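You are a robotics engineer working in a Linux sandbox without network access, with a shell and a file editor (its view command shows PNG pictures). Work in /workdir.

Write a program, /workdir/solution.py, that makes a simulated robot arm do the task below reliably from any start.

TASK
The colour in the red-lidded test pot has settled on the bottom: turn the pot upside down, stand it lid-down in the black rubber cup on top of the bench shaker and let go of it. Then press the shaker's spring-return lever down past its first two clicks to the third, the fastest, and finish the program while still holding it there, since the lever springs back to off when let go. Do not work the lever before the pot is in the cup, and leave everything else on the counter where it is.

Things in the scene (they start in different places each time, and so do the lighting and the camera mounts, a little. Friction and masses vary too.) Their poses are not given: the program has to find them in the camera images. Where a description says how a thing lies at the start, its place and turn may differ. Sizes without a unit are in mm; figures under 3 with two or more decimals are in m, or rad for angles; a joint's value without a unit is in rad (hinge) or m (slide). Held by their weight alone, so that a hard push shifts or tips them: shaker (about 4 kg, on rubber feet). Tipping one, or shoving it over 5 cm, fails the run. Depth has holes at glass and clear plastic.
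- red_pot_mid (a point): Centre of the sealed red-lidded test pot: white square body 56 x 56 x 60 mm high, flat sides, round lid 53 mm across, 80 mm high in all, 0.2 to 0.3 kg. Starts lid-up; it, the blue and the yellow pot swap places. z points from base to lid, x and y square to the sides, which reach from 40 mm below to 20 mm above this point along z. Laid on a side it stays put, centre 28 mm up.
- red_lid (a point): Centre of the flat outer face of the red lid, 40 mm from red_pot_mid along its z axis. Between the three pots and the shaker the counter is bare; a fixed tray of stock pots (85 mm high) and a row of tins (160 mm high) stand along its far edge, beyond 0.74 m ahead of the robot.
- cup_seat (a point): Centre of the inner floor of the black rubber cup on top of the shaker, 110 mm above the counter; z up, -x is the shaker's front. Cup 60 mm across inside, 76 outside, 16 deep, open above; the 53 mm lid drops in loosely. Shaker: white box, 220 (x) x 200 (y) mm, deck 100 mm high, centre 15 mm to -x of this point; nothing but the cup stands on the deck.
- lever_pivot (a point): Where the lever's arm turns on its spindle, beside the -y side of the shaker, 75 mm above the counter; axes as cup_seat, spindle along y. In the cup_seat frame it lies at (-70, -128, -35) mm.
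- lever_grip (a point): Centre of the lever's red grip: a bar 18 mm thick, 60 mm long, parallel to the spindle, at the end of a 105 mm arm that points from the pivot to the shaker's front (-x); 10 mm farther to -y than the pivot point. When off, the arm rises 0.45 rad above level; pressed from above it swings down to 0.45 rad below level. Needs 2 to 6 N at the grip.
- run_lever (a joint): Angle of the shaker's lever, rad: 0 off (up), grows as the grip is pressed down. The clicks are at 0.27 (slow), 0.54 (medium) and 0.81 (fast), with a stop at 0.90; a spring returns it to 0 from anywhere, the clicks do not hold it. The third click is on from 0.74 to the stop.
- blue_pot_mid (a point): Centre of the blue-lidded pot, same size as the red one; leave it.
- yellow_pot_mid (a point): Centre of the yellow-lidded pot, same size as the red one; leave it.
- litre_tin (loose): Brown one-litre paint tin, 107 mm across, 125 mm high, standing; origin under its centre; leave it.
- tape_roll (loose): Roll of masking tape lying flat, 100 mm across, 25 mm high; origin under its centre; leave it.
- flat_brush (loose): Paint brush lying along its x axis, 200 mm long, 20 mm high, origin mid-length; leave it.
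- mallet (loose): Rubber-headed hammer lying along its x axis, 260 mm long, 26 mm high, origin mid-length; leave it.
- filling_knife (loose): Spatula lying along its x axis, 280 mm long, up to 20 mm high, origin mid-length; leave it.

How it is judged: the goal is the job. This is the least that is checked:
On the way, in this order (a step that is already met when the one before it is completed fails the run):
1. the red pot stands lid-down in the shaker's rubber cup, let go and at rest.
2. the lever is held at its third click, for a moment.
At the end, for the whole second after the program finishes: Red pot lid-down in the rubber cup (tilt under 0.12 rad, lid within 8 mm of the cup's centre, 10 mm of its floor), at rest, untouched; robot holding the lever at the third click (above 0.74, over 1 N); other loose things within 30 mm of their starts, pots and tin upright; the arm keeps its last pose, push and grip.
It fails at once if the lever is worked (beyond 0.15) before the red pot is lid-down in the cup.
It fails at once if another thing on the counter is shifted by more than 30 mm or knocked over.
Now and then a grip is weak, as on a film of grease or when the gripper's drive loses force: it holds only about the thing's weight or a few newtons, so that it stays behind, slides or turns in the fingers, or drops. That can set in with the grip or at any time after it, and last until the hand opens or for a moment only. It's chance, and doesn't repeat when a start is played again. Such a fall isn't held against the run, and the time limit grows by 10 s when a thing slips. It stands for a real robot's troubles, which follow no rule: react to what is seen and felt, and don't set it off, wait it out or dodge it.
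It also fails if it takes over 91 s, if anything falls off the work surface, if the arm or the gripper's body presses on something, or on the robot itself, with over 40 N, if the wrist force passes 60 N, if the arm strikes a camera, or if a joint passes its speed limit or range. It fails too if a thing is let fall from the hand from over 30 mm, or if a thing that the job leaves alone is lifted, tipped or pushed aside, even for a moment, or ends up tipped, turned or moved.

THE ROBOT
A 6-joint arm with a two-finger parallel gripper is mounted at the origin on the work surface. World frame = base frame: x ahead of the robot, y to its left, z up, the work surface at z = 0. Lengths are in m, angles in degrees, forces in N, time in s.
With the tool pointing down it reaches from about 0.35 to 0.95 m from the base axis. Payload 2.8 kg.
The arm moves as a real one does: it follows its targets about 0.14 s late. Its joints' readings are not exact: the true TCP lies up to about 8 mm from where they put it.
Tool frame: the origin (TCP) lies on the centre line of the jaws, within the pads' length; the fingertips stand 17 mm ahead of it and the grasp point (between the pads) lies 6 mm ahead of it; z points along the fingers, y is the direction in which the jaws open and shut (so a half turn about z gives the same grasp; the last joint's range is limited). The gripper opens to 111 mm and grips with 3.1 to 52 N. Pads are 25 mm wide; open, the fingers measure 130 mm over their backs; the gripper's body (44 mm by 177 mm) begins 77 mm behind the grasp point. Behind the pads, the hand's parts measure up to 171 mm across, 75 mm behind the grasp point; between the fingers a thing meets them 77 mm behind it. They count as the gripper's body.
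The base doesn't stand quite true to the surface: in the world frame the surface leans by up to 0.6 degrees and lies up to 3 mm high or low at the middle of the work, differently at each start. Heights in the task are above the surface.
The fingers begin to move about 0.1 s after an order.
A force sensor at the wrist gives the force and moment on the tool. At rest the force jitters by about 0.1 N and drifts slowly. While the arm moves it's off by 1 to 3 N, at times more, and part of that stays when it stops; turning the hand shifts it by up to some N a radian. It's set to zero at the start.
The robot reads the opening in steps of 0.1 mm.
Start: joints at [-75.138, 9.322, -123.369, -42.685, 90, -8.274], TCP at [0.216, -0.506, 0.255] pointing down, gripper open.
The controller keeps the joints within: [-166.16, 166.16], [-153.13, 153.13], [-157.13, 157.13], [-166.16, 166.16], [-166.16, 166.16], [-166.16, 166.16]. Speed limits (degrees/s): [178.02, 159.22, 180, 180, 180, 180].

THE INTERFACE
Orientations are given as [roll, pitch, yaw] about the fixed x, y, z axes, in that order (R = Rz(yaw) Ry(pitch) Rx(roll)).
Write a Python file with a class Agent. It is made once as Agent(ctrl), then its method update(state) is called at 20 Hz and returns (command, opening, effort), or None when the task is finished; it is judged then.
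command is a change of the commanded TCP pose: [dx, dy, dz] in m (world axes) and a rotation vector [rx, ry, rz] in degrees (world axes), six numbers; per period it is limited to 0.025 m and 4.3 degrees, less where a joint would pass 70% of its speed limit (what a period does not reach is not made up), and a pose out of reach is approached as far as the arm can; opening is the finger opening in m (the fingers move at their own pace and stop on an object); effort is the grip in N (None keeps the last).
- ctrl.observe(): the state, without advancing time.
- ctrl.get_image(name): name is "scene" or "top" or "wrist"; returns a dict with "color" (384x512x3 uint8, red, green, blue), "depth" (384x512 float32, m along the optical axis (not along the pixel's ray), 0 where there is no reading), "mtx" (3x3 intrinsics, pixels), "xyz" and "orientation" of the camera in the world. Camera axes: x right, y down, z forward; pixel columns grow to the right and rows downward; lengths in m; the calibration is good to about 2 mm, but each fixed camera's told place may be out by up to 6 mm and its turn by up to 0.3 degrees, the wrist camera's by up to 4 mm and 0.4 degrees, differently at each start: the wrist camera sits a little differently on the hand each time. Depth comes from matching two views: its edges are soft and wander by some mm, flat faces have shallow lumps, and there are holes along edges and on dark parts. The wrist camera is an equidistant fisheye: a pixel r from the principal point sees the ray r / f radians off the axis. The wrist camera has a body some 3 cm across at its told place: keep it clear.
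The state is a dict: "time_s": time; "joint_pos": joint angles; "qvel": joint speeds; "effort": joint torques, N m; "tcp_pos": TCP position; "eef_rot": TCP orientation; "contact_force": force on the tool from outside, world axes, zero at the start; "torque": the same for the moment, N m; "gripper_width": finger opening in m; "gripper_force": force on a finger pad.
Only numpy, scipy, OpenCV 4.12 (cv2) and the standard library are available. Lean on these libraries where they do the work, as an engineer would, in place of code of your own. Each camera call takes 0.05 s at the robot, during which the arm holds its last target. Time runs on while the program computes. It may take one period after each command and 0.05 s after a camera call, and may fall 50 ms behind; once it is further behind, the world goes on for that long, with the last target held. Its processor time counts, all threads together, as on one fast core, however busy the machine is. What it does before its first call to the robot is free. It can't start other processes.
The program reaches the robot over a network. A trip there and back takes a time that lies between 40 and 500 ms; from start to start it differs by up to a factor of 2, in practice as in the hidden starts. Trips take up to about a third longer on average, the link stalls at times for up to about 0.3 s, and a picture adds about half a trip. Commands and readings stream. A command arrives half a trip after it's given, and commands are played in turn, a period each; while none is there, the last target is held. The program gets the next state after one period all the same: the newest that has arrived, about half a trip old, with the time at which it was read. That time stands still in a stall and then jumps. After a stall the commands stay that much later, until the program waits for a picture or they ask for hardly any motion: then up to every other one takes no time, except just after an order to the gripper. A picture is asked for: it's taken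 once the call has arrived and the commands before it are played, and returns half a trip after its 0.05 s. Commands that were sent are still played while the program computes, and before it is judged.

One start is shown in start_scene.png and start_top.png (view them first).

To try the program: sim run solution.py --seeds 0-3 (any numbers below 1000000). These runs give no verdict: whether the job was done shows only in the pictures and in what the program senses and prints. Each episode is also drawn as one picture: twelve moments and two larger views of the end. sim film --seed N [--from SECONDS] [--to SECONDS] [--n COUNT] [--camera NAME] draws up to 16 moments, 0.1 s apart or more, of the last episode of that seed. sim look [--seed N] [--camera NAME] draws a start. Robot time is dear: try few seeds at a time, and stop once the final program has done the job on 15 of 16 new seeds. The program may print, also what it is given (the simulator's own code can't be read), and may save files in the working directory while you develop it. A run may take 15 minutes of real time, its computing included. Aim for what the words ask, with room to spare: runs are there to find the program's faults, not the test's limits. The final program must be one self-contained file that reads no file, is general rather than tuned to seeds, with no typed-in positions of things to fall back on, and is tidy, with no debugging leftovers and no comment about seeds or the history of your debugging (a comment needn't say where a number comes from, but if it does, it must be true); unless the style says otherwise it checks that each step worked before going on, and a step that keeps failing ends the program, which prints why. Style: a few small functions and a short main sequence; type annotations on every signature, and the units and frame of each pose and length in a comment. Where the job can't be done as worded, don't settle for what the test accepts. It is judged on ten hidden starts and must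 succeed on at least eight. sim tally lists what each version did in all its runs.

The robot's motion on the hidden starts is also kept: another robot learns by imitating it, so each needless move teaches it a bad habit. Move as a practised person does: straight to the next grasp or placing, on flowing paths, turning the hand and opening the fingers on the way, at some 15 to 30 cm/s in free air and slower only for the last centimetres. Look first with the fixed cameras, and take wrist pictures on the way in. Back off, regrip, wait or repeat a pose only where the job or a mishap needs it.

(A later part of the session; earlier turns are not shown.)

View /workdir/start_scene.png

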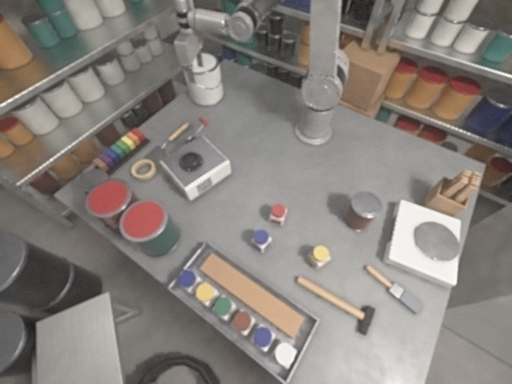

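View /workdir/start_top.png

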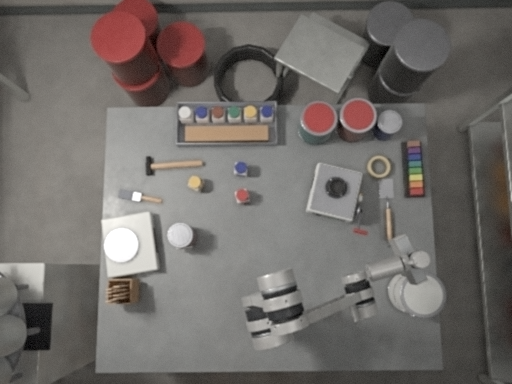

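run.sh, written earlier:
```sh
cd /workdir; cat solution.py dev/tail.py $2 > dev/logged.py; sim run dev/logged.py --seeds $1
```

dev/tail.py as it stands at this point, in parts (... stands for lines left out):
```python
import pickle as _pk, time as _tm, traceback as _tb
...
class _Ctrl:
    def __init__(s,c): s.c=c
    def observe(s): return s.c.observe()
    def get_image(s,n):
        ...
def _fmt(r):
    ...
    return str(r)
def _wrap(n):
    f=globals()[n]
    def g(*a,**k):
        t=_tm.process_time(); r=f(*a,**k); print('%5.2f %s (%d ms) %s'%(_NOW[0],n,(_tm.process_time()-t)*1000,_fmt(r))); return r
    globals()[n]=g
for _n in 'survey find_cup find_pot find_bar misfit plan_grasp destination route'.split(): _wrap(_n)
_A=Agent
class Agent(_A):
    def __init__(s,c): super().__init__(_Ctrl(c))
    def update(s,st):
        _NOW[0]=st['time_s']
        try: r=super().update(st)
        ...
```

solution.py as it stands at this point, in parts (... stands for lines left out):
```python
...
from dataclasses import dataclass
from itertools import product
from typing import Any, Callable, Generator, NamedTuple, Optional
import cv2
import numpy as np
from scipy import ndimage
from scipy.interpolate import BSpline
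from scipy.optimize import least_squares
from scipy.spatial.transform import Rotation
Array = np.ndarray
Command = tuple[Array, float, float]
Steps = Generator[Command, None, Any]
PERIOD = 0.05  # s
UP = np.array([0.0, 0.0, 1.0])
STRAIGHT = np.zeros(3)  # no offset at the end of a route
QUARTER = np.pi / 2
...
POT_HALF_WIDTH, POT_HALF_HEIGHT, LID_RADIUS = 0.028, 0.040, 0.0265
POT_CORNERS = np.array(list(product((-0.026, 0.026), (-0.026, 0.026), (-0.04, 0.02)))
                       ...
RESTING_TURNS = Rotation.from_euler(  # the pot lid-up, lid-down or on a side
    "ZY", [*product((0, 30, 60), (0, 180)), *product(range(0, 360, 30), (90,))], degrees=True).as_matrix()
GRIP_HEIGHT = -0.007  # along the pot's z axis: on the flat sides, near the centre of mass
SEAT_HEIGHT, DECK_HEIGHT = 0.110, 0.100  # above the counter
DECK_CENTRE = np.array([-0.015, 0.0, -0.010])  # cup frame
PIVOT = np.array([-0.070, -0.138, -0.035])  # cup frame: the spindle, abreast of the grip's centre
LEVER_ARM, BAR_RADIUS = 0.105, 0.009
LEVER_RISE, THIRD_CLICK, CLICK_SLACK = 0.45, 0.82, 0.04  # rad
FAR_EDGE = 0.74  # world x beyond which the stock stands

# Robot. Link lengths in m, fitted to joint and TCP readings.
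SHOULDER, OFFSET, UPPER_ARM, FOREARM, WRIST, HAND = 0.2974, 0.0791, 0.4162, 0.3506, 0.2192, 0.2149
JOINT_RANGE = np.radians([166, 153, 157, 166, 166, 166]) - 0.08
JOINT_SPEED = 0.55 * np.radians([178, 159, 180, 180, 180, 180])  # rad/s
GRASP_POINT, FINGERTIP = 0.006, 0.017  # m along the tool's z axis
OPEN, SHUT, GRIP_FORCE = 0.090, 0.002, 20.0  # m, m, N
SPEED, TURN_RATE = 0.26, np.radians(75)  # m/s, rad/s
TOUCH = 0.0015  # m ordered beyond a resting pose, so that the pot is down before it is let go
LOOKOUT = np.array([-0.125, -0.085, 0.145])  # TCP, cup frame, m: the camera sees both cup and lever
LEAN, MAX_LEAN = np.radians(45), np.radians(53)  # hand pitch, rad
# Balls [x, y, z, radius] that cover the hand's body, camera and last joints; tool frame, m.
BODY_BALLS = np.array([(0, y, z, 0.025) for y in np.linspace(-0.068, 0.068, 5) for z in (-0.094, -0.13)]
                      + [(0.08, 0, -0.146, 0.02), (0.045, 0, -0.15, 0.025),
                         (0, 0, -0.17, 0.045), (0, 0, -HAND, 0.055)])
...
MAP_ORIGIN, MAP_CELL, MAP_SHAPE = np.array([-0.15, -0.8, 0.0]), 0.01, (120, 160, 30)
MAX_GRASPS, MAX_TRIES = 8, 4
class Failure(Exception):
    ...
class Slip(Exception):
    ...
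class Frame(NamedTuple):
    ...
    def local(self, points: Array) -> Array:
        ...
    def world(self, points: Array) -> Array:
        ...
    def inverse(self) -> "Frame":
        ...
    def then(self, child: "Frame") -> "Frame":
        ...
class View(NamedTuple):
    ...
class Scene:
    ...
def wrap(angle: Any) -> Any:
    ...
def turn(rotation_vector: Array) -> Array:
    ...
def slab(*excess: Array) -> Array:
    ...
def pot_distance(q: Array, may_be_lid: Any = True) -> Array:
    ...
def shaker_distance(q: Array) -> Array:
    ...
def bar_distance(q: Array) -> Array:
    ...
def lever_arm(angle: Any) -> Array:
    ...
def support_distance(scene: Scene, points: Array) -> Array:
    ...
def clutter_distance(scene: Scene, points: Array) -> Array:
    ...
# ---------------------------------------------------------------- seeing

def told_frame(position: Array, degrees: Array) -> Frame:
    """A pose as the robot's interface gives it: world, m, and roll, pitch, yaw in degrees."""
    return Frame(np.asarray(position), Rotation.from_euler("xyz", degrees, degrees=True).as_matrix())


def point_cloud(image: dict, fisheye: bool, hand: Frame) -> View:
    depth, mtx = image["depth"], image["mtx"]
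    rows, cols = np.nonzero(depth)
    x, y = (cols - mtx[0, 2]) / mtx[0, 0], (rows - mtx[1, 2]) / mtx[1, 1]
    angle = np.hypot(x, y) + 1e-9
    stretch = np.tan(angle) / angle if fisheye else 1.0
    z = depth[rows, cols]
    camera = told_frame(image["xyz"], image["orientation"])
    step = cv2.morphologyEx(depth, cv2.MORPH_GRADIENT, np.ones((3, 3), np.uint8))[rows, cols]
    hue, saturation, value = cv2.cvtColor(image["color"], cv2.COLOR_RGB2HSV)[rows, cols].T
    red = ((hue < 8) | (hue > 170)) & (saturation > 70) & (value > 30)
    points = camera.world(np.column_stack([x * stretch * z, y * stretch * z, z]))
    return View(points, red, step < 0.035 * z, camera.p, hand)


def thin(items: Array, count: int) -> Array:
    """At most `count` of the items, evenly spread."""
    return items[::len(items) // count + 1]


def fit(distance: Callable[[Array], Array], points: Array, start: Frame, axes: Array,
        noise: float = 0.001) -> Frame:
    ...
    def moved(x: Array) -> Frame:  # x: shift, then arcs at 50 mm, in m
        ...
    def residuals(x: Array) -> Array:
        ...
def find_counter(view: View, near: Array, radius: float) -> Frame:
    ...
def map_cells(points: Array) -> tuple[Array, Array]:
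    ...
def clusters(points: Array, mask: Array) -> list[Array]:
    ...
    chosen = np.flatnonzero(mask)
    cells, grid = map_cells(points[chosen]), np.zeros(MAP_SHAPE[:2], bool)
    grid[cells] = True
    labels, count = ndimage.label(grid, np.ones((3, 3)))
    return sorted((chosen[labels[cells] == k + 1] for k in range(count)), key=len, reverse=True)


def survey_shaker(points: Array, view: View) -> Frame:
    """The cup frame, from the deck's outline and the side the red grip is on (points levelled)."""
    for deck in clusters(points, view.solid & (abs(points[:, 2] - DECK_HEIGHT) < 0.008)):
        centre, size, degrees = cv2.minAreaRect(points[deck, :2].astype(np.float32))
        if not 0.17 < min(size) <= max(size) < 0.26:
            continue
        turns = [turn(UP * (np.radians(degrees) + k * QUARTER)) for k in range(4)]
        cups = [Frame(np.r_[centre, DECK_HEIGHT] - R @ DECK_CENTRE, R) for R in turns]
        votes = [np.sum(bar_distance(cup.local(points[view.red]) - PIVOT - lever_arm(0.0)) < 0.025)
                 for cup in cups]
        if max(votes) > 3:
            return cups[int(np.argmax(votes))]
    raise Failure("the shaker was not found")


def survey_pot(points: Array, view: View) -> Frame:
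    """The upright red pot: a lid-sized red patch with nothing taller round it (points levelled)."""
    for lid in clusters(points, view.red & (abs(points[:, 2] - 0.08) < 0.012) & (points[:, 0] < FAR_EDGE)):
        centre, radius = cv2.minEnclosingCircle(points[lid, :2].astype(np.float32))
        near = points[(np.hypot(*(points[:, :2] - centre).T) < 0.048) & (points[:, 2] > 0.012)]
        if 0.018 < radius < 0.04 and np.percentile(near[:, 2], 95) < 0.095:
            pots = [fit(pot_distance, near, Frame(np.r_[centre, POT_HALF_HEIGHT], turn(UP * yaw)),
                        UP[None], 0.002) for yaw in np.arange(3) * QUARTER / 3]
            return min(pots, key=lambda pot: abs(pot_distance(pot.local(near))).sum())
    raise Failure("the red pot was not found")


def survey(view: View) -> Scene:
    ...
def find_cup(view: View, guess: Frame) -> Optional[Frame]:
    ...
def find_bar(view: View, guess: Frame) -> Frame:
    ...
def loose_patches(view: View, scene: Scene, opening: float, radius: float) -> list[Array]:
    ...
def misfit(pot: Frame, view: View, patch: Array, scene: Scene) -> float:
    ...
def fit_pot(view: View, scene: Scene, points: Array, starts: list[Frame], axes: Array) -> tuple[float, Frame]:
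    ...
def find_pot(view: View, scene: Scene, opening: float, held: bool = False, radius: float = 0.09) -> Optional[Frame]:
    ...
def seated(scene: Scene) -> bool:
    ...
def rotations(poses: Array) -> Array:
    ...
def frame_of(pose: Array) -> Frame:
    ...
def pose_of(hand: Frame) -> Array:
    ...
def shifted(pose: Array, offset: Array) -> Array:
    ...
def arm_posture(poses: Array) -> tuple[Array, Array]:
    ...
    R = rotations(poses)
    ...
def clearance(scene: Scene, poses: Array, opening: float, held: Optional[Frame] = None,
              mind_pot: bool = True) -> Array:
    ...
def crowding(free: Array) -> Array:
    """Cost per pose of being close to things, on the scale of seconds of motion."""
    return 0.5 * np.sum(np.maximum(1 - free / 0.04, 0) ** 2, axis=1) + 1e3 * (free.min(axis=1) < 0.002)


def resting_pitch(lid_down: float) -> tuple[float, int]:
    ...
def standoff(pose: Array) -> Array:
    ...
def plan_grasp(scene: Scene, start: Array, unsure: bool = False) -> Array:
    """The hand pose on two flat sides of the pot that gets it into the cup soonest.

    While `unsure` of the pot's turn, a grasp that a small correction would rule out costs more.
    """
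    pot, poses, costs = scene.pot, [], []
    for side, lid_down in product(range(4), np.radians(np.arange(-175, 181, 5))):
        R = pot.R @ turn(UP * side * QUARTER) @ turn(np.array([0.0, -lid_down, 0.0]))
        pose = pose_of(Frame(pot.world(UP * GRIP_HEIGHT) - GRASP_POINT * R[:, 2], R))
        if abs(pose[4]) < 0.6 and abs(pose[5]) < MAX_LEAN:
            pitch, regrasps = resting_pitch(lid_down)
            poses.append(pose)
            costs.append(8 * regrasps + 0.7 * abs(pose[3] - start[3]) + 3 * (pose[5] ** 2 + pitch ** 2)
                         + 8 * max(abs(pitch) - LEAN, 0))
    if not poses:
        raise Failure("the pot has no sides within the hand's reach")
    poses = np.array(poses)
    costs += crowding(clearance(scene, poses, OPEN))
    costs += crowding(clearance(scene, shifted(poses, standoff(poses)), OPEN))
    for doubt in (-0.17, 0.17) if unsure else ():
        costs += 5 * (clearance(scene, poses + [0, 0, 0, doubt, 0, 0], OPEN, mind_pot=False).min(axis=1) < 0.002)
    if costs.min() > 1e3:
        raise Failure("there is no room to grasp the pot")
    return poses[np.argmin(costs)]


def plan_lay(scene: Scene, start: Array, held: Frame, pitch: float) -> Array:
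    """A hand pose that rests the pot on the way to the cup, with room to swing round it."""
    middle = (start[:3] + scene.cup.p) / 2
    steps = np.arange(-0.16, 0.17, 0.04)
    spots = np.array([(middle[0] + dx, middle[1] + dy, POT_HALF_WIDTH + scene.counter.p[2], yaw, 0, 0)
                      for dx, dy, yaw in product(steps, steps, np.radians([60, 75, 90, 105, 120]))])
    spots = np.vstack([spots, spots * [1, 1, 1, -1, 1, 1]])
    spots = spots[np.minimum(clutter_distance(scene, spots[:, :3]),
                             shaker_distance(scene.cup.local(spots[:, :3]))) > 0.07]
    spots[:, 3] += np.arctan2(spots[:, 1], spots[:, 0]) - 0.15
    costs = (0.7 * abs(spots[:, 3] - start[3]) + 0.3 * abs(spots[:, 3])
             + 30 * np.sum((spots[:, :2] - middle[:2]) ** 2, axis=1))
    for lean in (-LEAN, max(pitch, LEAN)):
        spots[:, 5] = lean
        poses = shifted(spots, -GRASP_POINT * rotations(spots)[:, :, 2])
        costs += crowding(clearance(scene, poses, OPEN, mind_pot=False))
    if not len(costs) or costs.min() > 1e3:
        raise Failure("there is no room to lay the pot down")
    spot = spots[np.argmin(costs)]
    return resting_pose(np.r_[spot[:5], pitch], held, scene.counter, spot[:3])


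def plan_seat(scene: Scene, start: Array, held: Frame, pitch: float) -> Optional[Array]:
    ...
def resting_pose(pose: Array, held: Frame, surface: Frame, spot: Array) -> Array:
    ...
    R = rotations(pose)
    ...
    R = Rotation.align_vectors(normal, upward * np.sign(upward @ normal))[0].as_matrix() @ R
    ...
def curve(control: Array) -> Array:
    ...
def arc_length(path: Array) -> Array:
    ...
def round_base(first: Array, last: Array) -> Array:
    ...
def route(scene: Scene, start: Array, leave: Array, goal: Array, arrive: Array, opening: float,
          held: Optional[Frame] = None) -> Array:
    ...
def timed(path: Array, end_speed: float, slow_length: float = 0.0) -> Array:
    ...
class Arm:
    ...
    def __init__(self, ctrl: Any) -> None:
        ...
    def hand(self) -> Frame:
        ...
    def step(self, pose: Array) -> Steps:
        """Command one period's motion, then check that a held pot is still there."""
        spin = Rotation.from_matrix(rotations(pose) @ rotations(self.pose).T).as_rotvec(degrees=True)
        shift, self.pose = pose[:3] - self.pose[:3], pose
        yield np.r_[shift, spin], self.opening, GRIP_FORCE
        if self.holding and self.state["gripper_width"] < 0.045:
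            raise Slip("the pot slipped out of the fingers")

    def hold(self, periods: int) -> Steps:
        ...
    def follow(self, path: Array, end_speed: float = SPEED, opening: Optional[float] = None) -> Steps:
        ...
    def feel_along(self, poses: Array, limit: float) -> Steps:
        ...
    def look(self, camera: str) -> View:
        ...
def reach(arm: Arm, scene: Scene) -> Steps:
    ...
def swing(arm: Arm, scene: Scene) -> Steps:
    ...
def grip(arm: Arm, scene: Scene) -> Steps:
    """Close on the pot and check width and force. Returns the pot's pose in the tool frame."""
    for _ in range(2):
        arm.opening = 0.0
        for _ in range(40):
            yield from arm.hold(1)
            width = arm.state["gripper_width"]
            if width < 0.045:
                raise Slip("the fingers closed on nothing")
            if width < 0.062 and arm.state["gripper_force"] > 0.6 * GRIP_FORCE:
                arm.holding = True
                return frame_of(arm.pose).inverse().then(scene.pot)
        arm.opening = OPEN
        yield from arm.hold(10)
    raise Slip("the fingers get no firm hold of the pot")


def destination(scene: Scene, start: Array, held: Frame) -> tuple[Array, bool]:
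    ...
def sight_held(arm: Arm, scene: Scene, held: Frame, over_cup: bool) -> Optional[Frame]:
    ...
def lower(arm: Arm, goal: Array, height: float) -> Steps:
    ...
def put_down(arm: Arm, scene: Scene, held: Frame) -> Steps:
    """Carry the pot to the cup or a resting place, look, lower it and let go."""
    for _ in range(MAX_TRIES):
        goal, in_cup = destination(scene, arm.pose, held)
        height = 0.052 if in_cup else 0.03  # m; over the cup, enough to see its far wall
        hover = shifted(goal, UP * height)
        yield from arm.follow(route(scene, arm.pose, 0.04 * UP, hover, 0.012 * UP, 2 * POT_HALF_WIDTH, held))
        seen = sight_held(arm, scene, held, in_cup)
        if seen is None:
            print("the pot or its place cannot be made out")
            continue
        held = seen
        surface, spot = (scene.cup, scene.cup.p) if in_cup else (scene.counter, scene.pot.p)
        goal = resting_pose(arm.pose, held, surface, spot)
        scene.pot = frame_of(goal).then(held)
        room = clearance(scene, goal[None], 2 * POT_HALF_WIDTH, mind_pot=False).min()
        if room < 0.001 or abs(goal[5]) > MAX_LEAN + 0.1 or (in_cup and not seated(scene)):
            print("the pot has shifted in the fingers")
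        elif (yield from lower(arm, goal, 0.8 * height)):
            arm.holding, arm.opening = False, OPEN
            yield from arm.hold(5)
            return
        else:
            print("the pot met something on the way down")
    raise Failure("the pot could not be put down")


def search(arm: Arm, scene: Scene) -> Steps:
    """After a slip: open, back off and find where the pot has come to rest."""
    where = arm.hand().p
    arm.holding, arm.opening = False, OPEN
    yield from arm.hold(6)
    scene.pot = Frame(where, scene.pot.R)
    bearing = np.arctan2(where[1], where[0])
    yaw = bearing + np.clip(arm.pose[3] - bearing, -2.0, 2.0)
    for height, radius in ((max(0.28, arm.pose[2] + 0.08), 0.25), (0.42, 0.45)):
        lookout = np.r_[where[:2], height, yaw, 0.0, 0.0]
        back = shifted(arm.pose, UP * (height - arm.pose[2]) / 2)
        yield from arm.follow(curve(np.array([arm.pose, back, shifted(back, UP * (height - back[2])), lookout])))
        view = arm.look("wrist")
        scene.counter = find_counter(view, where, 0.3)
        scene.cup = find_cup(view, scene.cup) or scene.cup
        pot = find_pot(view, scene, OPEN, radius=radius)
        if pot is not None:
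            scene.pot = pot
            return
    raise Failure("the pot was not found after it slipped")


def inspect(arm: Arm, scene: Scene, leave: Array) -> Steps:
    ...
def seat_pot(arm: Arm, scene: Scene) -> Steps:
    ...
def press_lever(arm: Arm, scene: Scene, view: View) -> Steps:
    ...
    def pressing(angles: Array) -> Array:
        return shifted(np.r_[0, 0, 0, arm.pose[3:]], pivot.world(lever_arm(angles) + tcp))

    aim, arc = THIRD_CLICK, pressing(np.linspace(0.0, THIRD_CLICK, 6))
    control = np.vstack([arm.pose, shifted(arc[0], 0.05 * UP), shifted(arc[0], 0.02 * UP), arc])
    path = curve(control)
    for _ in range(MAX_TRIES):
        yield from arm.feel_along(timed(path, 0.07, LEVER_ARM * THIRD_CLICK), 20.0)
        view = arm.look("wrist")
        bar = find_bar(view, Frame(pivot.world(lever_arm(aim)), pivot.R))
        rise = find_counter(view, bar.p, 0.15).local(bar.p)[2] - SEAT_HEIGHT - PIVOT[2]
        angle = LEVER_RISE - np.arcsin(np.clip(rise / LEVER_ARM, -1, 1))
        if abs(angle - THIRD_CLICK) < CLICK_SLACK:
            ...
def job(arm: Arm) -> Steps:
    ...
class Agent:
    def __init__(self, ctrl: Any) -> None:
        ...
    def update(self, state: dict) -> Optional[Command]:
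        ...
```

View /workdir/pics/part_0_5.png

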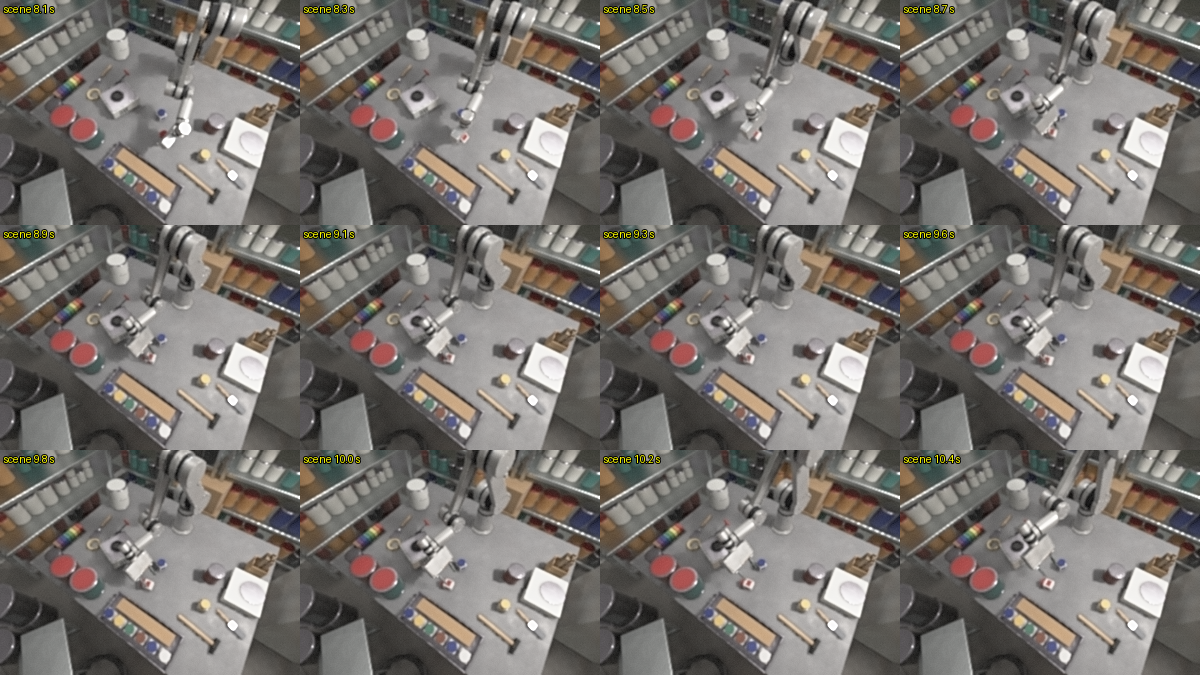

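```bash
cd /workdir && python3 - <<'E'
s=open('solution.py').read()
def rep(a,b):
    global s
    assert s.count(a)==1,(s.count(a),a); s=s.replace(a,b)
rep('''        height = 0.052 if in_cup else 0.03  # m; over the cup, enough to see its far wall
        hover = shifted(goal, UP * height)
        yield from arm.follow(route(scene, arm.pose, 0.04 * UP, hover, 0.012 * UP, 2 * POT_HALF_WIDTH, held))
''','''        # m: enough to see the cup's far wall. The carry ends level, not down onto a pot that fell.
        height = 0.05 if in_cup else 0.042
        hover = shifted(goal, UP * height)
        yield from arm.follow(route(scene, arm.pose, 0.04 * UP, hover, STRAIGHT, 2 * POT_HALF_WIDTH, held))
''')
rep('''    yield from arm.hold(6)
    scene.pot = Frame(where''','''    scene.pot = Frame(where''')
rep('self.state["gripper_width"] < 0.045','self.state["gripper_width"] < EMPTY')
rep('width < 0.045','width < EMPTY')
rep("SPEED, TURN_RATE =","EMPTY = 0.049  # m: fingers nearer than this have no pot between them\nSPEED, TURN_RATE =")
rep("TOUCH = 0.0015","TOUCH = 0.001")
rep("np.radians([60, 75, 90, 105, 120])","np.radians([75, 85, 95, 105, 120])")
rep("LEVER_RISE, THIRD_CLICK, CLICK_SLACK = 0.45, 0.82, 0.04  # rad","LEVER_RISE, THIRD_CLICK = 0.45, 0.81  # rad\nWELL_ON = (0.77, 0.875)  # rad: lever angles well inside the third click's range")
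rep("if abs(angle - THIRD_CLICK) < CLICK_SLACK:","if WELL_ON[0] < angle < WELL_ON[1]:")
open('solution.py','w').write(s)
E
sed -i 's/find_bar misfit/find_bar/' dev/tail.py
echo "2 38 drop" > dev/faults.txt; bash dev/run.sh 6 dev/fault.py; echo "2 12 weak" > dev/faults.txt; bash dev/run.sh 7 dev/fault.py; echo "1 2 weak" > dev/faults.txt; bash dev/run.sh 8 dev/fault.py
```

```text
seed 6: ran (11.41 s, 0.27 s of it while the program computed)
  peaks (forces smoothed over 0.04 s; joint_speed as a share of its limit): {'wrist_N': 6.4, 'joint_speed': 0.55}
  printed:
    FAULT ['2', '38', 'drop']
     0.17 survey (79 ms) pot p=[627.3 292.   39.1] z=[0. 0. 1.] yaw=60.0 cup p=[ 551.3 -262.   110. ] z=[0. 0. 1.] yaw=11.4
     0.17 plan_grasp (23 ms) [629.4 295.7  36.3] [-120.    0.  -45.]
     0.17 route (0 ms) len 1.020 zmax 0.255
     5.06 find_pot (12 ms) p=[624.  287.   39.8] z=[ 0.005 -0.009  1.   ] yaw=59.6
     5.06 plan_grasp (19 ms) [626.1 290.7  37. ] [-120.4   -0.5  -44.7]
     5.06 route (0 ms) len 0.113 zmax 0.139
     7.59 destination (2 ms) [467.9 177.   34.1] [-73.2  -0.6  44.7] False
     7.59 route (4 ms) len 0.219 zmax 0.077
     9.68 find_pot (15 ms) p=[463.5 173.1  68.6] z=[ 0.286 -0.958  0.034] yaw=78.6
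    the pot has shifted in the fingers
    stopped: there is no room to lay the pot down
    log 3253
seed 6 drawn, picture: /workdir/pics/film_8_6.png
1 run
seed 7: ran (25.47 s, 0.24 s of it while the program computed)
  peaks (forces smoothed over 0.04 s; joint_speed as a share of its limit): {'wrist_N': 12.48, 'joint_speed': 0.48}
  printed:
    FAULT ['2', '12', 'weak']
     0.21 survey (72 ms) pot p=[516.  460.4  39.2] z=[0. 0. 1.] yaw=16.4 cup p=[ 575.9 -251.8  110. ] z=[0. 0. 1.] yaw=-2.2
     0.21 plan_grasp (24 ms) [514.8 464.5  36.4] [-73.6   0.  -45. ]
     0.21 route (0 ms) len 1.158 zmax 0.255
     5.67 find_pot (11 ms) p=[521.8 451.3  41.3] z=[ 0.002 -0.002  1.   ] yaw=14.9
     5.67 plan_grasp (19 ms) [520.7 455.4  38.5] [-75.1  -0.1 -44.9]
     5.67 route (0 ms) len 0.114 zmax 0.139
     8.18 destination (6 ms) [548.2 264.5  33. ] [-88.1   0.1  45.1] False
     8.18 route (0 ms) len 0.217 zmax 0.078
     9.98 find_pot (19 ms) p=[548.2 260.7  70.6] z=[ 0.033 -0.999  0.027] yaw=1.9
    11.88 plan_grasp (15 ms) [547.6 271.9  32.4] [-88.1  -0.5 -44.7]
    11.88 route (4 ms) len 0.022 zmax 0.040
    14.23 destination (3 ms) [ 577.9 -255.6  161.2] [-62.2   0.   45. ] True
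    14.23 route (3 ms) len 0.646 zmax 0.211
    14.78 fault on [ 0.553  0.258  0.124 -1.525 -0.009 -0.737]
    17.23 find_cup (17 ms) p=[ 572.3 -249.8  105.7] z=[ 0.011 -0.012  1.   ] yaw=-2.2
    17.23 find_pot (11 ms) p=[ 579.3 -244.2  198.4] z=[-0.01   0.012 -1.   ] yaw=27.9
    19.08 route (1 ms) len 0.239 zmax 0.258
    20.88 find_cup (12 ms) p=[ 572.1 -248.4  103.2] z=[ 0.01 -0.01  1.  ] yaw=-2.2
    20.88 find_pot (11 ms) p=[ 571.7 -249.1  143.5] z=[-0.012  0.005 -1.   ] yaw=27.5
    20.88 find_bar (3 ms) p=[ 399.4 -375.3  114.2] z=[ 0.01 -0.01  1.  ] yaw=-2.2
    23.73 find_bar (3 ms) p=[ 398.3 -376.6   30.7] z=[ 0.01 -0.01  1.  ] yaw=-2.2
    done: the pot is in the cup and the lever is held at 0.83 rad
    log 92999
seed 7 drawn, picture: /workdir/pics/film_9_7.png
1 run
seed 8: ran (1.8 s, 0.05 s of it while the program computed)
  peaks (forces smoothed over 0.04 s; joint_speed as a share of its limit): {'wrist_N': 0.01, 'joint_speed': 0.0}
  printed:
    FAULT ['1', '2', 'weak']
    stopped: the shaker was not found
    log 66875
1 run
```

```bash
cd /workdir && cat > dev/t3.py <<'E'
import sys,time,glob;sys.path.insert(0,'.');sys.path.insert(0,'dev')
from solution import *
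import pickle
np.set_printoptions(precision=3,suppress=True,linewidth=170)
def load(k):
    L=pickle.load(open('dev/log_%s.pkl'%k,'rb'));ims=L['images']
    H=lambda st:told_frame(st['tcp_pos'],st['eef_rot']);C=lambda i:told_frame(ims[i][1]['xyz'],ims[i][1]['orientation'])
    m=C(0).inverse().then(H(ims[0][2]))
    return L,ims,lambda i:point_cloud(ims[i][1],ims[i][0]=='wrist',C(i).then(m))
def topview(v):
    pl=find_counter(v,np.array([.5,0]),.5);P=np.column_stack([v.points[:,:2],pl.local(v.points)[:,2]]);m=v.solid&(P[:,2]<.21)
    h=np.full(MAP_SHAPE[:2],-1.);np.maximum.at(h,map_cells(P[m]),P[m,2])
    I=cv2.applyColorMap(np.clip(h*1200,0,255).astype('u1'),cv2.COLORMAP_JET);I[h<-.1]=0
    return cv2.resize(I[::-1,::-1],None,fx=5,fy=5,interpolation=0),P
if __name__=='__main__':
  O=[]
  for k in (3253,66875):
    L,ims,V=load(k);v=V(1);I,P=topview(v);O.append(np.hstack([I,cv2.resize(ims[1][1]['color'][...,::-1],(800,600))]))
    for d in clusters(P,v.solid&(abs(P[:,2]-.1)<.008))[:3]: print(k,len(d),cv2.minAreaRect(P[d,:2].astype('f4')))
  cv2.imwrite('dev/p.png',np.vstack(O))
  L,ims,V=load(3253);s=survey(V(1));s.counter=find_counter(V(3),np.array([.46,.17]),.15);print(s.counter)
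  p=L['states'][-1][1].copy();p[2]-=.042;f=clearance(s,p[None],.056,mind_pot=False);print(f)
  print(np.argwhere(s.clutter[50:80,60:110,0]<0).tolist())
E
python3 dev/t3.py
```

View /workdir/dev/p.png

```text
3253 1717 ((0.5365534424781799, -0.26500850915908813), (0.20835132896900177, 0.21882537007331848), 11.403364181518555)
3253 157 ((-1.4362694025039673, 0.5746544599533081), (0.29868999123573303, 0.04528581723570824), 86.10313415527344)
3253 130 ((0.12201006710529327, 0.5993829965591431), (0.120842345058918, 0.07442818582057953), 36.441986083984375)
66875 1894 ((0.5495167970657349, -0.14082148671150208), (0.21310336887836456, 0.20846475660800934), 80.58677673339844)
66875 149 ((0.13067525625228882, 0.5931195020675659), (0.12562701106071472, 0.07518012076616287), 35.91399002075195)
66875 85 ((0.1380671262741089, -0.5595781803131104), (0.043535176664590836, 0.14716708660125732), 48.982017517089844)
Frame(p=array([0.46 , 0.17 , 0.001]), R=array([[ 1.   , -0.   ,  0.02 ],
       [-0.   ,  1.   ,  0.002],
       [-0.02 , -0.002,  1.   ]]))
[[0.023 0.036 0.05  0.065 0.014 0.026 0.04  0.055 0.023 0.035 0.049 0.054 0.013 0.026 0.039 0.043 0.025 0.023 0.045 0.042 0.026 0.026 0.017 0.017 0.018 0.017 0.003
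  0.006 0.027 0.047 0.089 0.133 0.124 0.135]]
[[9, 22], [9, 23], [9, 24], [9, 25], [10, 22], [10, 23], [10, 24], [10, 25], [11, 22], [11, 23], [11, 24], [11, 25], [11, 26], [12, 22], [12, 23], [12, 24], [12, 25], [12, 26], [12, 27], [13, 22], [13, 23], [13, 24], [13, 25], [13, 26], [14, 22], [14, 23], [14, 24], [23, 31], [24, 27], [24, 28], [24, 29], [25, 27], [25, 28], [25, 29], [25, 30], [25, 31], [26, 26], [26, 27], [26, 28], [26, 29], [26, 30], [26, 31], [27, 24], [27, 25], [27, 26], [27, 27], [27, 28], [27, 29], [27, 30], [27, 31], [28, 26], [28, 27], [28, 28], [28, 29], [28, 30], [28, 31], [29, 28], [29, 29], [29, 30]]
```

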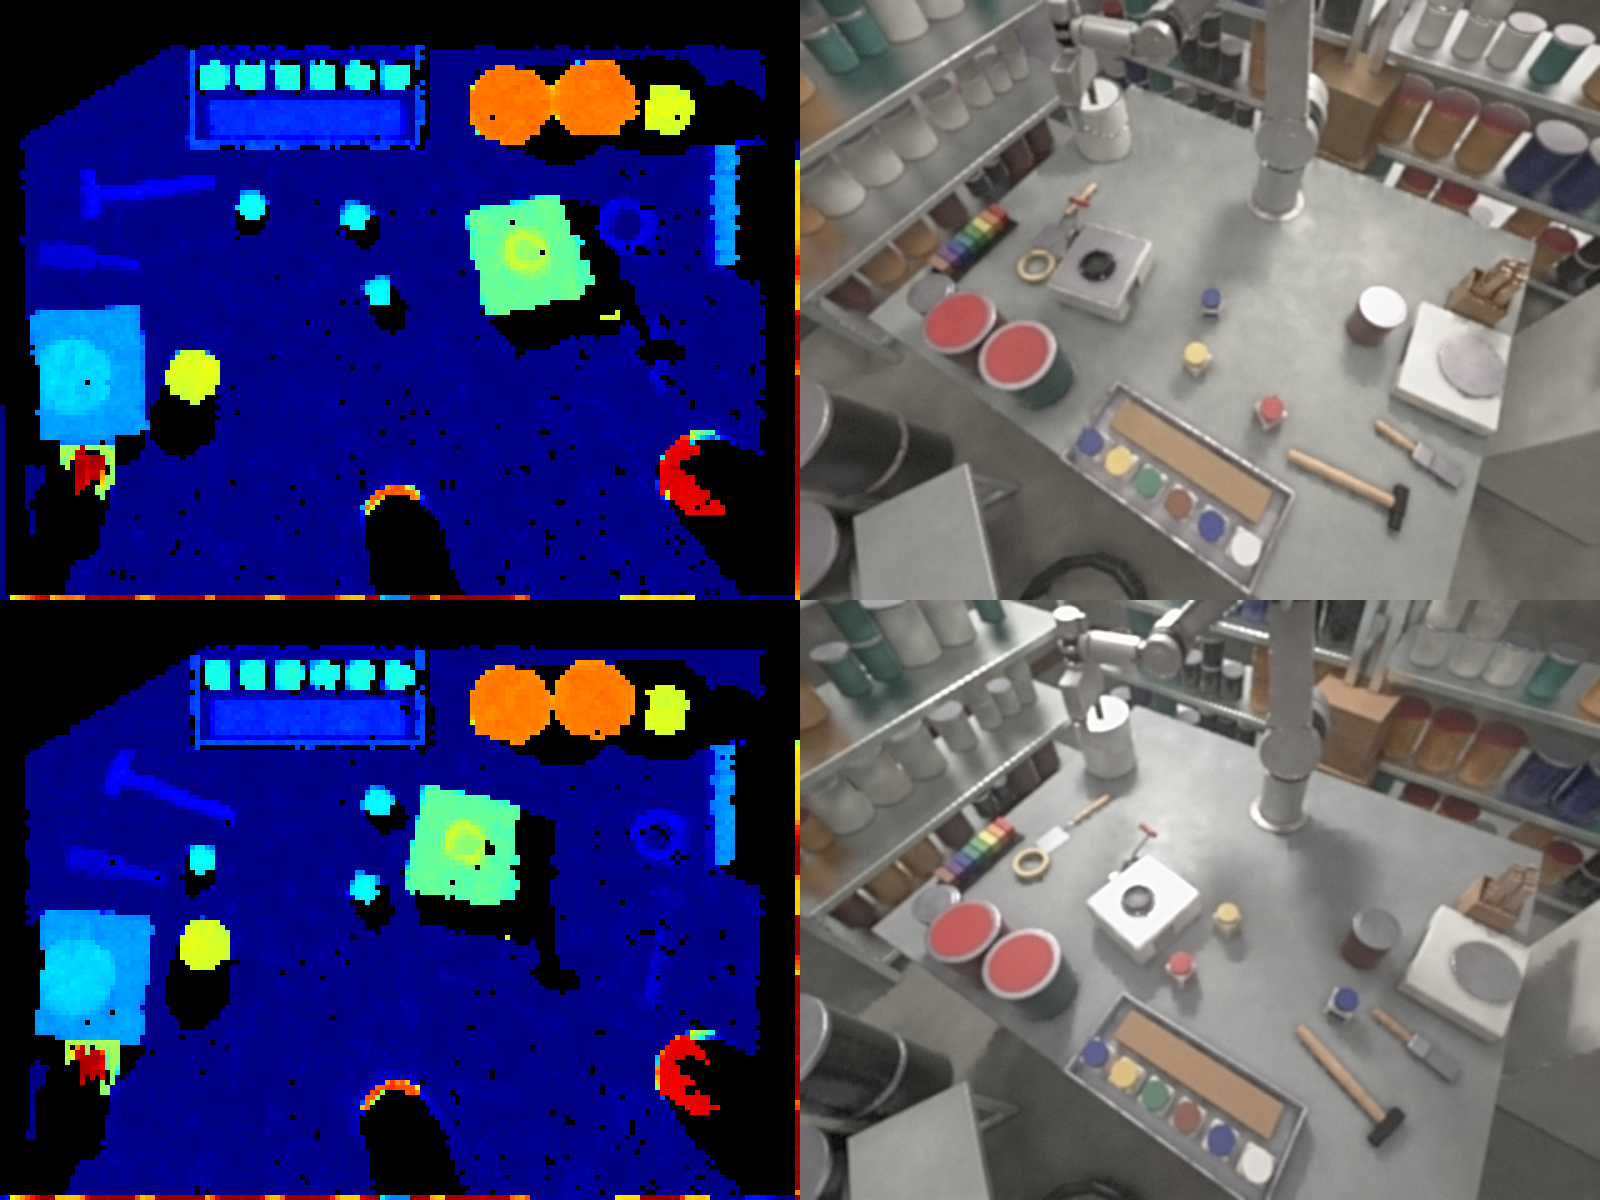

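```bash
cd /workdir && cat > dev/snap.py <<'E'
import pickle
class Agent:
    def __init__(s,c): s.c=c
    def update(s,st):
        im=s.c.get_image('scene'); pickle.dump((im,st),open('/workdir/dev/snap_%05d.pkl'%(int(abs(im['xyz'][0])*1e7)%100000),'wb'))
E
sim run dev/snap.py --seeds 9-28 | tail -2
python3 - <<'E'
s=open('solution.py').read()
def rep(a,b):
    global s
    assert s.count(a)==1,(s.count(a),a); s=s.replace(a,b)
def swap(a,b,new):
    global s
    i=s.index(a); j=s.index(b,i); s=s[:i]+new+s[j:]
swap('def point_cloud','def thin','''def point_cloud(image: dict, fisheye: bool, hand: Frame) -> View:
    depth, mtx = image["depth"], image["mtx"]
    rows, cols = np.indices(depth.shape).reshape(2, -1)
    x, y = (cols - mtx[0, 2]) / mtx[0, 0], (rows - mtx[1, 2]) / mtx[1, 1]
    angle = np.hypot(x, y) + 1e-9
    stretch = np.tan(angle) / angle if fisheye else 1.0
    z = np.maximum(depth.ravel(), 0.001)  # a pixel without depth still gives a ray
    camera = told_frame(image["xyz"], image["orientation"])
    solid = cv2.morphologyEx(depth, cv2.MORPH_GRADIENT, np.ones((3, 3), np.uint8)) < 0.035 * depth
    hue, saturation, value = cv2.cvtColor(image["color"], cv2.COLOR_RGB2HSV).reshape(-1, 3).T
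    red = ((hue < 8) | (hue > 170)) & (saturation > 70) & (value > 30)
    points = camera.world(np.column_stack([x * stretch * z, y * stretch * z, z]))
    return View(points, red, solid.ravel(), camera.p, hand)


''')
swap('def survey_shaker','def survey_pot','''def grip_pixels(view: View, grip: Array) -> int:
    """Red pixels in line with a world point, not counting those that depth puts on something else."""
    rays, sight = view.points[view.red] - view.eye, grip - view.eye
    aside = np.linalg.norm(np.cross(rays, sight), axis=1) / np.linalg.norm(rays, axis=1)
    elsewhere = view.solid[view.red] & (np.linalg.norm(rays - sight, axis=1) > 0.04)
    return int(np.sum((aside < 0.025) & ~elsewhere))


def survey_shaker(points: Array, view: View) -> Frame:
    """The cup frame from the deck's outline, turned to match the cup and the grip (points levelled)."""
    for deck in clusters(points, view.solid & (abs(points[:, 2] - DECK_HEIGHT) < 0.008)):
        centre, size, degrees = cv2.minAreaRect(points[deck, :2].astype(np.float32))
        raised = (np.hypot(*(points[:, :2] - centre).T) < 0.07) & (abs(points[:, 2] - 0.125) < 0.012)
        if 0.17 < min(size) <= max(size) < 0.26 and raised.any():
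            turns = [turn(UP * (np.radians(degrees) + k * QUARTER)) for k in range(4)]
            cups = [Frame(np.r_[centre, DECK_HEIGHT] - R @ DECK_CENTRE, R) for R in turns]
            rim = np.array(cv2.minEnclosingCircle(points[raised, :2].astype(np.float32))[0])
            return max(cups, key=lambda cup: min(grip_pixels(view, cup.world(PIVOT + lever_arm(0.0))), 20)
                       - 1000 * np.linalg.norm(cup.p[:2] - rim))
    raise Failure("the shaker was not found")


''')
rep('''    return 0.5 * np.sum(np.maximum(1 - free / 0.04, 0) ** 2, axis=1) + 1e3 * (free.min(axis=1) < 0.002)''',
'''    nearness = np.clip(1 - free / 0.04, 0, 1)
    return np.sum(0.4 * nearness ** 2 + 6 * nearness ** 8, axis=1) + 1e3 * (free.min(axis=1) < 0.002)''')
rep("costs.append(8 * regrasps","costs.append(15 * regrasps")
swap('    middle = (start[:3] + scene.cup.p) / 2','    for lean in (-LEAN','''    middle = (start[:3] + scene.cup.p) / 2
    steps = np.arange(-0.27, 0.28, 0.03)
    places = np.array([(middle[0] + dx, middle[1] + dy, POT_HALF_WIDTH) for dx, dy in product(steps, steps)])
    places[:, 2] -= scene.counter.local(places * [1, 1, 0])[:, 2]
    room = np.minimum(clutter_distance(scene, places), shaker_distance(scene.cup.local(places)))
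    places = places[(room > 0.07) & (np.hypot(*places[:, :2].T) > 0.35) & (places[:, 0] < FAR_EDGE - 0.06)]
    spots = np.array([(*place, np.arctan2(place[1], place[0]) - 0.15 + side * yaw, 0, 0) for place, side, yaw
                      in product(places, (-1, 1), np.radians([75, 90, 105, 120]))]).reshape(-1, 6)
    costs = (0.7 * abs(spots[:, 3] - start[3]) + 0.3 * abs(spots[:, 3])
             + 30 * np.sum((spots[:, :2] - middle[:2]) ** 2, axis=1))
''')
rep("if room < 0.001 or","if room < 0 or")
open('solution.py','w').write(s)
E
cat > dev/t4.py <<'E'
from t3 import *
import solution as S
snaps=[pickle.load(open(f,'rb')) for f in sorted(glob.glob('dev/snap_*.pkl'))]
for f in sorted(glob.glob('dev/log_*.pkl')):
    ims=pickle.load(open(f,'rb'))['images'];snaps+= [(i[1],ims[0][2]) for i in ims if i[0]=='scene'][:1]
D=lambda p:'(%4.0f %4.0f|%4.0f %3.0f)'%(*p[:2]*1000,*np.degrees(p[[3,5]]))
body=lambda s,P,o,h=None:clearance(s,P,o,h,False)[:,-18:].min()*1000
def sim(s,p0):
    T=0;t=time.process_time()
    g=plan_grasp(s,p0,True);st=shifted(g,standoff(g));r=route(s,p0,STRAIGHT,st,standoff(g)/4,OPEN);T+=len(timed(r,SPEED));o=D(g)+' c%2.0f'%body(s,g[None],OPEN);mn=body(s,r,OPEN)
    r=route(s,st,STRAIGHT,g,.6*standoff(g),OPEN);T+=len(timed(r,.04));n=0
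    while n<4:
        n+=1;held=frame_of(g).inverse().then(s.pot);t=time.process_time();l,c=destination(s,g,held);dt=time.process_time()-t
        r=route(s,g,.04*UP,shifted(l,UP*(.05 if c else .042)),STRAIGHT,.056,held);T+=len(timed(r,SPEED));mn=min(mn,body(s,r,.056,held))
        o+=' > '+D(l)+' c%2.0f z%3.0f'%(body(s,l[None],OPEN),r[:,2].max()*1000);s.pot=frame_of(l).then(held)
        if c:break
        o+=' %dms'%(dt*1000)
        g=plan_grasp(s,l);r=route(s,l,.008*UP,g,.008*UP,OPEN);T+=len(timed(r,SPEED));mn=min(mn,body(s,r,OPEN));o+=' sw z%2.0f p%3.0f'%(r[:,2].max()*1000,np.degrees(g[5]))
    lk=pose_of(Frame(s.cup.world(LOOKOUT),s.cup.R*[1,-1,-1]));r=route(s,l,standoff(l),lk,STRAIGHT,OPEN);T+=len(timed(r,SPEED))
    end=shifted(np.r_[0,0,0,lk[3:]],s.cup.world(PIVOT+lever_arm(.81))+UP*.026)
    return n,mn,T/20,o+' z%3.0f lev%3.0f'%(r[:,2].max()*1000,body(s,end[None],SHUT))
if __name__=='__main__':
  bad=0;N=0;Ts=[]
  for im,st in snaps:
    H=told_frame(st['tcp_pos'],st['eef_rot']);v=point_cloud(im,False,H)
    try:s=survey(v)
    except Failure as e:print('SURVEY',e);continue
    pot=s.pot
    for k in range(6 if len(sys.argv)>1 else 1):
        s.pot=Frame(pot.p,turn(UP*k*np.radians(15))@pot.R);N+=1
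        try:
            n,mn,T,o=sim(s,pose_of(H));Ts.append(T)
            if len(sys.argv)==1 or n!=2 or mn<10: print('yaw%4.0f px%3d n%d min%3.0f T%4.1f'%(np.degrees(np.arctan2(s.cup.R[1,0],s.cup.R[0,0])),grip_pixels(v,s.cup.world(PIVOT+lever_arm(0.))),n,mn,T),o)
        except Failure as e:print('FAIL',pot.p,s.cup.p,k,e)
  print(N,np.mean(Ts),max(Ts))
E
python3 dev/t4.py; python3 dev/t4.py all
```

```text
  peaks (forces smoothed over 0.04 s; joint_speed as a share of its limit): {'wrist_N': 0.01, 'joint_speed': 0.0}
20 run
yaw   0 px 18 n2 min 22 T12.3 ( 493   67|-109 -45) c22 > ( 481  156|-111  45) c26 z 75 61ms sw z40 p-45 > ( 589 -124| -70  45) c79 z211 z261 lev -7
yaw   9 px 42 n2 min 32 T13.7 ( 626  308|-111 -45) c38 > ( 512  232| -89  45) c32 z 76 50ms sw z40 p-45 > ( 520 -153| -61  45) c82 z211 z261 lev -6
yaw  -8 px 30 n2 min 21 T12.4 ( 669   96| -64 -45) c21 > ( 641   27| -81  45) c33 z 75 48ms sw z40 p-45 > ( 556 -290| -58  45) c82 z211 z261 lev -7
yaw -26 px 33 n2 min 30 T12.8 ( 630  239| -76 -45) c30 > ( 618   57| -79  45) c44 z 76 63ms sw z40 p-45 > ( 549 -254| -66  45) c82 z211 z261 lev -7
yaw -12 px 37 n2 min 24 T12.7 ( 532  210| -79 -45) c24 > ( 508   78| -75  45) c27 z 76 79ms sw z40 p-45 > ( 609 -242| -52  45) c49 z211 z261 lev -6
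yaw -37 px 37 n2 min 21 T13.7 ( 437  352| 101 -50) c63 > ( 518  224|  90  40) c69 z 75 57ms sw z40 p-45 > ( 542 -316|  43  45) c82 z212 z261 lev -7
yaw  20 px 21 n2 min 24 T12.2 ( 482   61| -81 -45) c28 > ( 446  168| -93  45) c24 z 77 62ms sw z40 p-45 > ( 592  -93| -60  45) c63 z211 z261 lev -7
yaw -10 px 53 n2 min 29 T13.6 ( 443  402| 150 -45) c76 > ( 535  104| 108  45) c29 z 76 77ms sw z40 p-45 > ( 566 -244|  70  45) c82 z212 z261 lev -7
yaw -19 px 29 n2 min 17 T13.6 ( 571  340|  52 -40) c17 > ( 557  257|  91  50) c44 z 75 48ms sw z40 p-45 > ( 546 -178|  51  45) c82 z212 z261 lev -7
yaw  11 px 30 n2 min 40 T13.4 ( 596  318| -95 -45) c40 > ( 544  260| -88  45) c41 z 76 48ms sw z40 p-45 > ( 555 -108| -59  45) c82 z211 z261 lev -6
yaw -21 px 12 n2 min 21 T12.1 ( 435   89|-102 -45) c47 > ( 498   21| -82  45) c32 z 76 64ms sw z40 p-45 > ( 503 -297| -61  45) c82 z211 z261 lev -6
yaw -35 px 29 n2 min 32 T12.8 ( 546  205| -88 -45) c45 > ( 608  -27| -86  45) c32 z114 79ms sw z40 p-45 > ( 551 -329| -65  45) c82 z212 z261 lev -7
yaw   2 px 27 n2 min 22 T13.6 ( 440  273| 163 -45) c56 > ( 569  225| 133  45) c28 z 77 64ms sw z40 p-45 > ( 575 -234|  92  45) c82 z212 z261 lev -7
yaw -11 px 35 n2 min  7 T12.4 ( 476   48| -90 -45) c25 > ( 408   90| -86  45) c30 z 75 48ms sw z140 p-45 > ( 581 -177| -61  45) c76 z211 z261 lev -7
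yaw  32 px 41 n2 min 35 T13.1 ( 626  203| -86 -45) c46 > ( 613  199| -66  45) c36 z 75 63ms sw z40 p-45 > ( 606 -114| -48  45) c37 z211 z261 lev -6
yaw  36 px 40 n2 min 26 T13.2 ( 514  209|-104 -40) c26 > ( 469   85|-104  50) c34 z 75 78ms sw z40 p-45 > ( 606 -167| -54  45) c51 z211 z261 lev -7
yaw  10 px 32 n3 min 18 T16.3 ( 434  444|  25  25) c46 > ( 529  287|  95  25) c57 z 80 61ms sw z46 p-45 > ( 578  260|  91  45) c39 z 76 12ms sw z40 p-45 > ( 568  -52|  60  45) c82 z212 z261 lev -7
yaw   3 px 47 n2 min 25 T12.2 ( 516  -35|-124 -45) c53 > ( 515   11|-128  45) c25 z 75 64ms sw z40 p-45 > ( 571 -253| -87  45) c82 z212 z261 lev -7
yaw -20 px  7 n2 min 14 T11.8 ( 611  -25| -91 -45) c14 > ( 619   64| -78  45) c22 z 74 46ms sw z40 p-45 > ( 571 -216| -60  45) c75 z212 z261 lev -6
yaw   0 px 31 n2 min 30 T12.1 ( 494   20|-102 -45) c37 > ( 490   25|-111  45) c31 z 76 65ms sw z40 p-45 > ( 546 -279| -70  45) c82 z211 z261 lev -7
yaw  -6 px 24 n2 min 14 T12.6 ( 584  148| -93 -45) c14 > ( 620   80| -91  45) c41 z 74 61ms sw z40 p-45 > ( 538 -238| -66  45) c82 z211 z261 lev -6
yaw   5 px 34 n2 min 29 T12.8 ( 556  159|-108 -45) c50 > ( 492   56|-107  45) c35 z 76 92ms sw z40 p-45 > ( 608 -236| -65  45) c55 z211 z261 lev -7
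yaw  15 px 47 n2 min 14 T12.1 ( 512  -10| -92 -40) c14 > ( 498   44| -94  50) c35 z 76 63ms sw z40 p-45 > ( 547 -271| -55  45) c82 z211 z261 lev -7
yaw  15 px 54 n2 min 21 T14.0 ( 503  367| 157 -45) c38 > ( 568  258| 106  45) c33 z 76 64ms sw z40 p-45 > ( 634 -262|  75  45) c45 z212 z261 lev -6
yaw  11 px 42 n2 min 32 T14.2 ( 629  296|-120 -45) c32 > ( 561  259|-104  45) c34 z 76 63ms sw z40 p-45 > ( 553 -266| -69  45) c82 z211 z261 lev -6
yaw  -9 px  0 n2 min 31 T12.2 ( 637   40|-108 -45) c37 > ( 631  161|-100  45) c31 z 75 45ms sw z40 p-45 > ( 566 -147| -69  45) c82 z211 z261 lev -6
yaw -19 px 32 n2 min 45 T12.8 ( 567  229| -98 -45) c48 > ( 604   45| -95  45) c45 z 77 77ms sw z40 p-45 > ( 523 -268| -69  45) c82 z211 z261 lev -7
yaw -34 px 24 n2 min 22 T12.4 ( 651   39|-139 -45) c25 > ( 580  -14|-130  45) c22 z 74 61ms sw z40 p-45 > ( 565 -315| -94  45) c82 z211 z261 lev -7
yaw  -2 px 57 n2 min 25 T14.4 ( 515  465| -74 -45) c32 > ( 515  289| -85  45) c32 z 76 64ms sw z40 p-45 > ( 578 -255| -52  45) c66 z211 z261 lev -7
29 13.006896551724138 16.3
FAIL [0.492 0.063 0.038] [ 0.588 -0.12   0.11 ] 4 there is no clear path for the hand
FAIL [0.483 0.056 0.04 ] [ 0.59 -0.09  0.11] 2 there is no clear path for the hand
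yaw  20 px 21 n3 min 24 T14.2 ( 482   57| -36  -5) c29 > ( 446  194| -75  -5) c82 z 81 14ms sw z47 p-45 > ( 427  177| -76  45) c27 z 76 13ms sw z40 p-45 > ( 593  -93| -50  45) c43 z211 z261 lev -7
yaw  20 px 21 n3 min 22 T14.3 ( 483   57|-111  -5) c24 > ( 476  164|-110  -5) c46 z 81 14ms sw z47 p-45 > ( 475  161|-110  45) c22 z 76 14ms sw z40 p-45 > ( 591  -94| -70  45) c82 z211 z261 lev -7
yaw  20 px 21 n2 min 10 T12.4 ( 483   60| -96 -40) c10 > ( 477  167|-109  50) c22 z 77 13ms sw z40 p-45 > ( 591  -94| -70  45) c82 z211 z261 lev -7
yaw -10 px 53 n3 min 20 T16.4 ( 439  404|  15   5) c35 > ( 532   19|  68   5) c42 z 81 18ms sw z47 p-45 > ( 517   31|  70  45) c29 z 76 11ms sw z40 p-45 > ( 568 -245|  40  45) c64 z212 z261 lev -7
FAIL [0.434 0.085 0.039] [ 0.501 -0.293  0.11 ] 2 there is no clear path for the hand
FAIL [0.436 0.274 0.04 ] [ 0.575 -0.238  0.11 ] 1 there is no clear path for the hand
yaw -11 px 35 n2 min  7 T12.4 ( 476   48| -90 -45) c25 > ( 408   90| -86  45) c30 z 75 61ms sw z140 p-45 > ( 581 -177| -61  45) c76 z211 z261 lev -7
yaw -11 px 35 n2 min  6 T12.4 ( 475   48| -75 -45) c47 > ( 407   90| -86  45) c30 z 75 12ms sw z140 p-45 > ( 581 -177| -61  45) c76 z211 z261 lev -7
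FAIL [0.476 0.044 0.038] [ 0.579 -0.173  0.11 ] 2 there is no clear path for the hand
yaw -11 px 35 n2 min  8 T12.9 ( 479   47|-135 -45) c22 > ( 409   90| -87  45) c31 z154 12ms sw z140 p-45 > ( 581 -177| -61  45) c76 z211 z261 lev -7
yaw -11 px 35 n2 min  7 T12.5 ( 478   48|-105 -45) c11 > ( 408   90| -87  45) c31 z 75 12ms sw z140 p-45 > ( 581 -177| -61  45) c76 z211 z261 lev -7
yaw  36 px 40 n2 min  9 T13.1 ( 512  209| -74 -40) c 9 > ( 467  115| -70  50) c29 z 75 17ms sw z40 p-45 > ( 607 -167| -44  45) c32 z211 z261 lev -7
yaw  36 px 40 n2 min  9 T13.0 ( 510  208| -44 -40) c 9 > ( 466  114| -70  50) c29 z 75 17ms sw z40 p-45 > ( 607 -167| -44  45) c32 z211 z261 lev -7
yaw  10 px 32 n3 min 18 T16.3 ( 434  444|  25  25) c46 > ( 529  287|  95  25) c57 z 80 47ms sw z46 p-45 > ( 578  260|  91  45) c39 z 76 11ms sw z40 p-45 > ( 568  -52|  60  45) c82 z212 z261 lev -7
yaw  10 px 32 n3 min 17 T16.1 ( 432  443|  40  -0) c28 > ( 528  284|  95   0) c88 z138 12ms sw z47 p-45 > ( 577  259|  91  45) c39 z 76 11ms sw z40 p-45 > ( 568  -52|  60  45) c82 z212 z261 lev -7
yaw  10 px 32 n3 min 17 T16.4 ( 432  443|  55  -0) c20 > ( 528  284|  95  -0) c88 z198 12ms sw z47 p-45 > ( 577  259|  91  45) c39 z 76 11ms sw z40 p-45 > ( 568  -52|  60  45) c82 z212 z261 lev -7
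yaw  10 px 32 n3 min 18 T16.2 ( 433  443|  10  10) c40 > ( 529  285|  95  10) c75 z 81 12ms sw z46 p-45 > ( 577  259|  91  45) c39 z 76 11ms sw z40 p-45 > ( 568  -52|  60  45) c82 z212 z261 lev -7
yaw   0 px 31 n2 min  6 T12.2 ( 490   19| -57 -45) c43 > ( 487   55| -77  45) c54 z 76 17ms sw z40 p-45 > ( 547 -278| -50  45) c82 z211 z261 lev -7
yaw  15 px 47 n2 min  8 T12.4 ( 509  -11| -47 -40) c34 > ( 466   43| -79  50) c35 z 76 15ms sw z40 p-45 > ( 548 -270| -45  45) c82 z211 z261 lev -7
174 12.978994082840236 16.45
/workdir/dev/t4.py:18: UserWarning: Gimbal lock detected. Setting third angle to zero since it is not possible to uniquely determine all angles.
  g=plan_grasp(s,l);r=route(s,l,.008*UP,g,.008*UP,OPEN);T+=len(timed(r,SPEED));mn=min(mn,body(s,r,OPEN));o+=' sw z%2.0f p%3.0f'%(r[:,2].max()*1000,np.degrees(g[5]))
/workdir/dev/t4.py:18: UserWarning: Gimbal lock detected. Setting third angle to zero since it is not possible to uniquely determine all angles.
  g=plan_grasp(s,l);r=route(s,l,.008*UP,g,.008*UP,OPEN);T+=len(timed(r,SPEED));mn=min(mn,body(s,r,OPEN));o+=' sw z%2.0f p%3.0f'%(r[:,2].max()*1000,np.degrees(g[5]))
```

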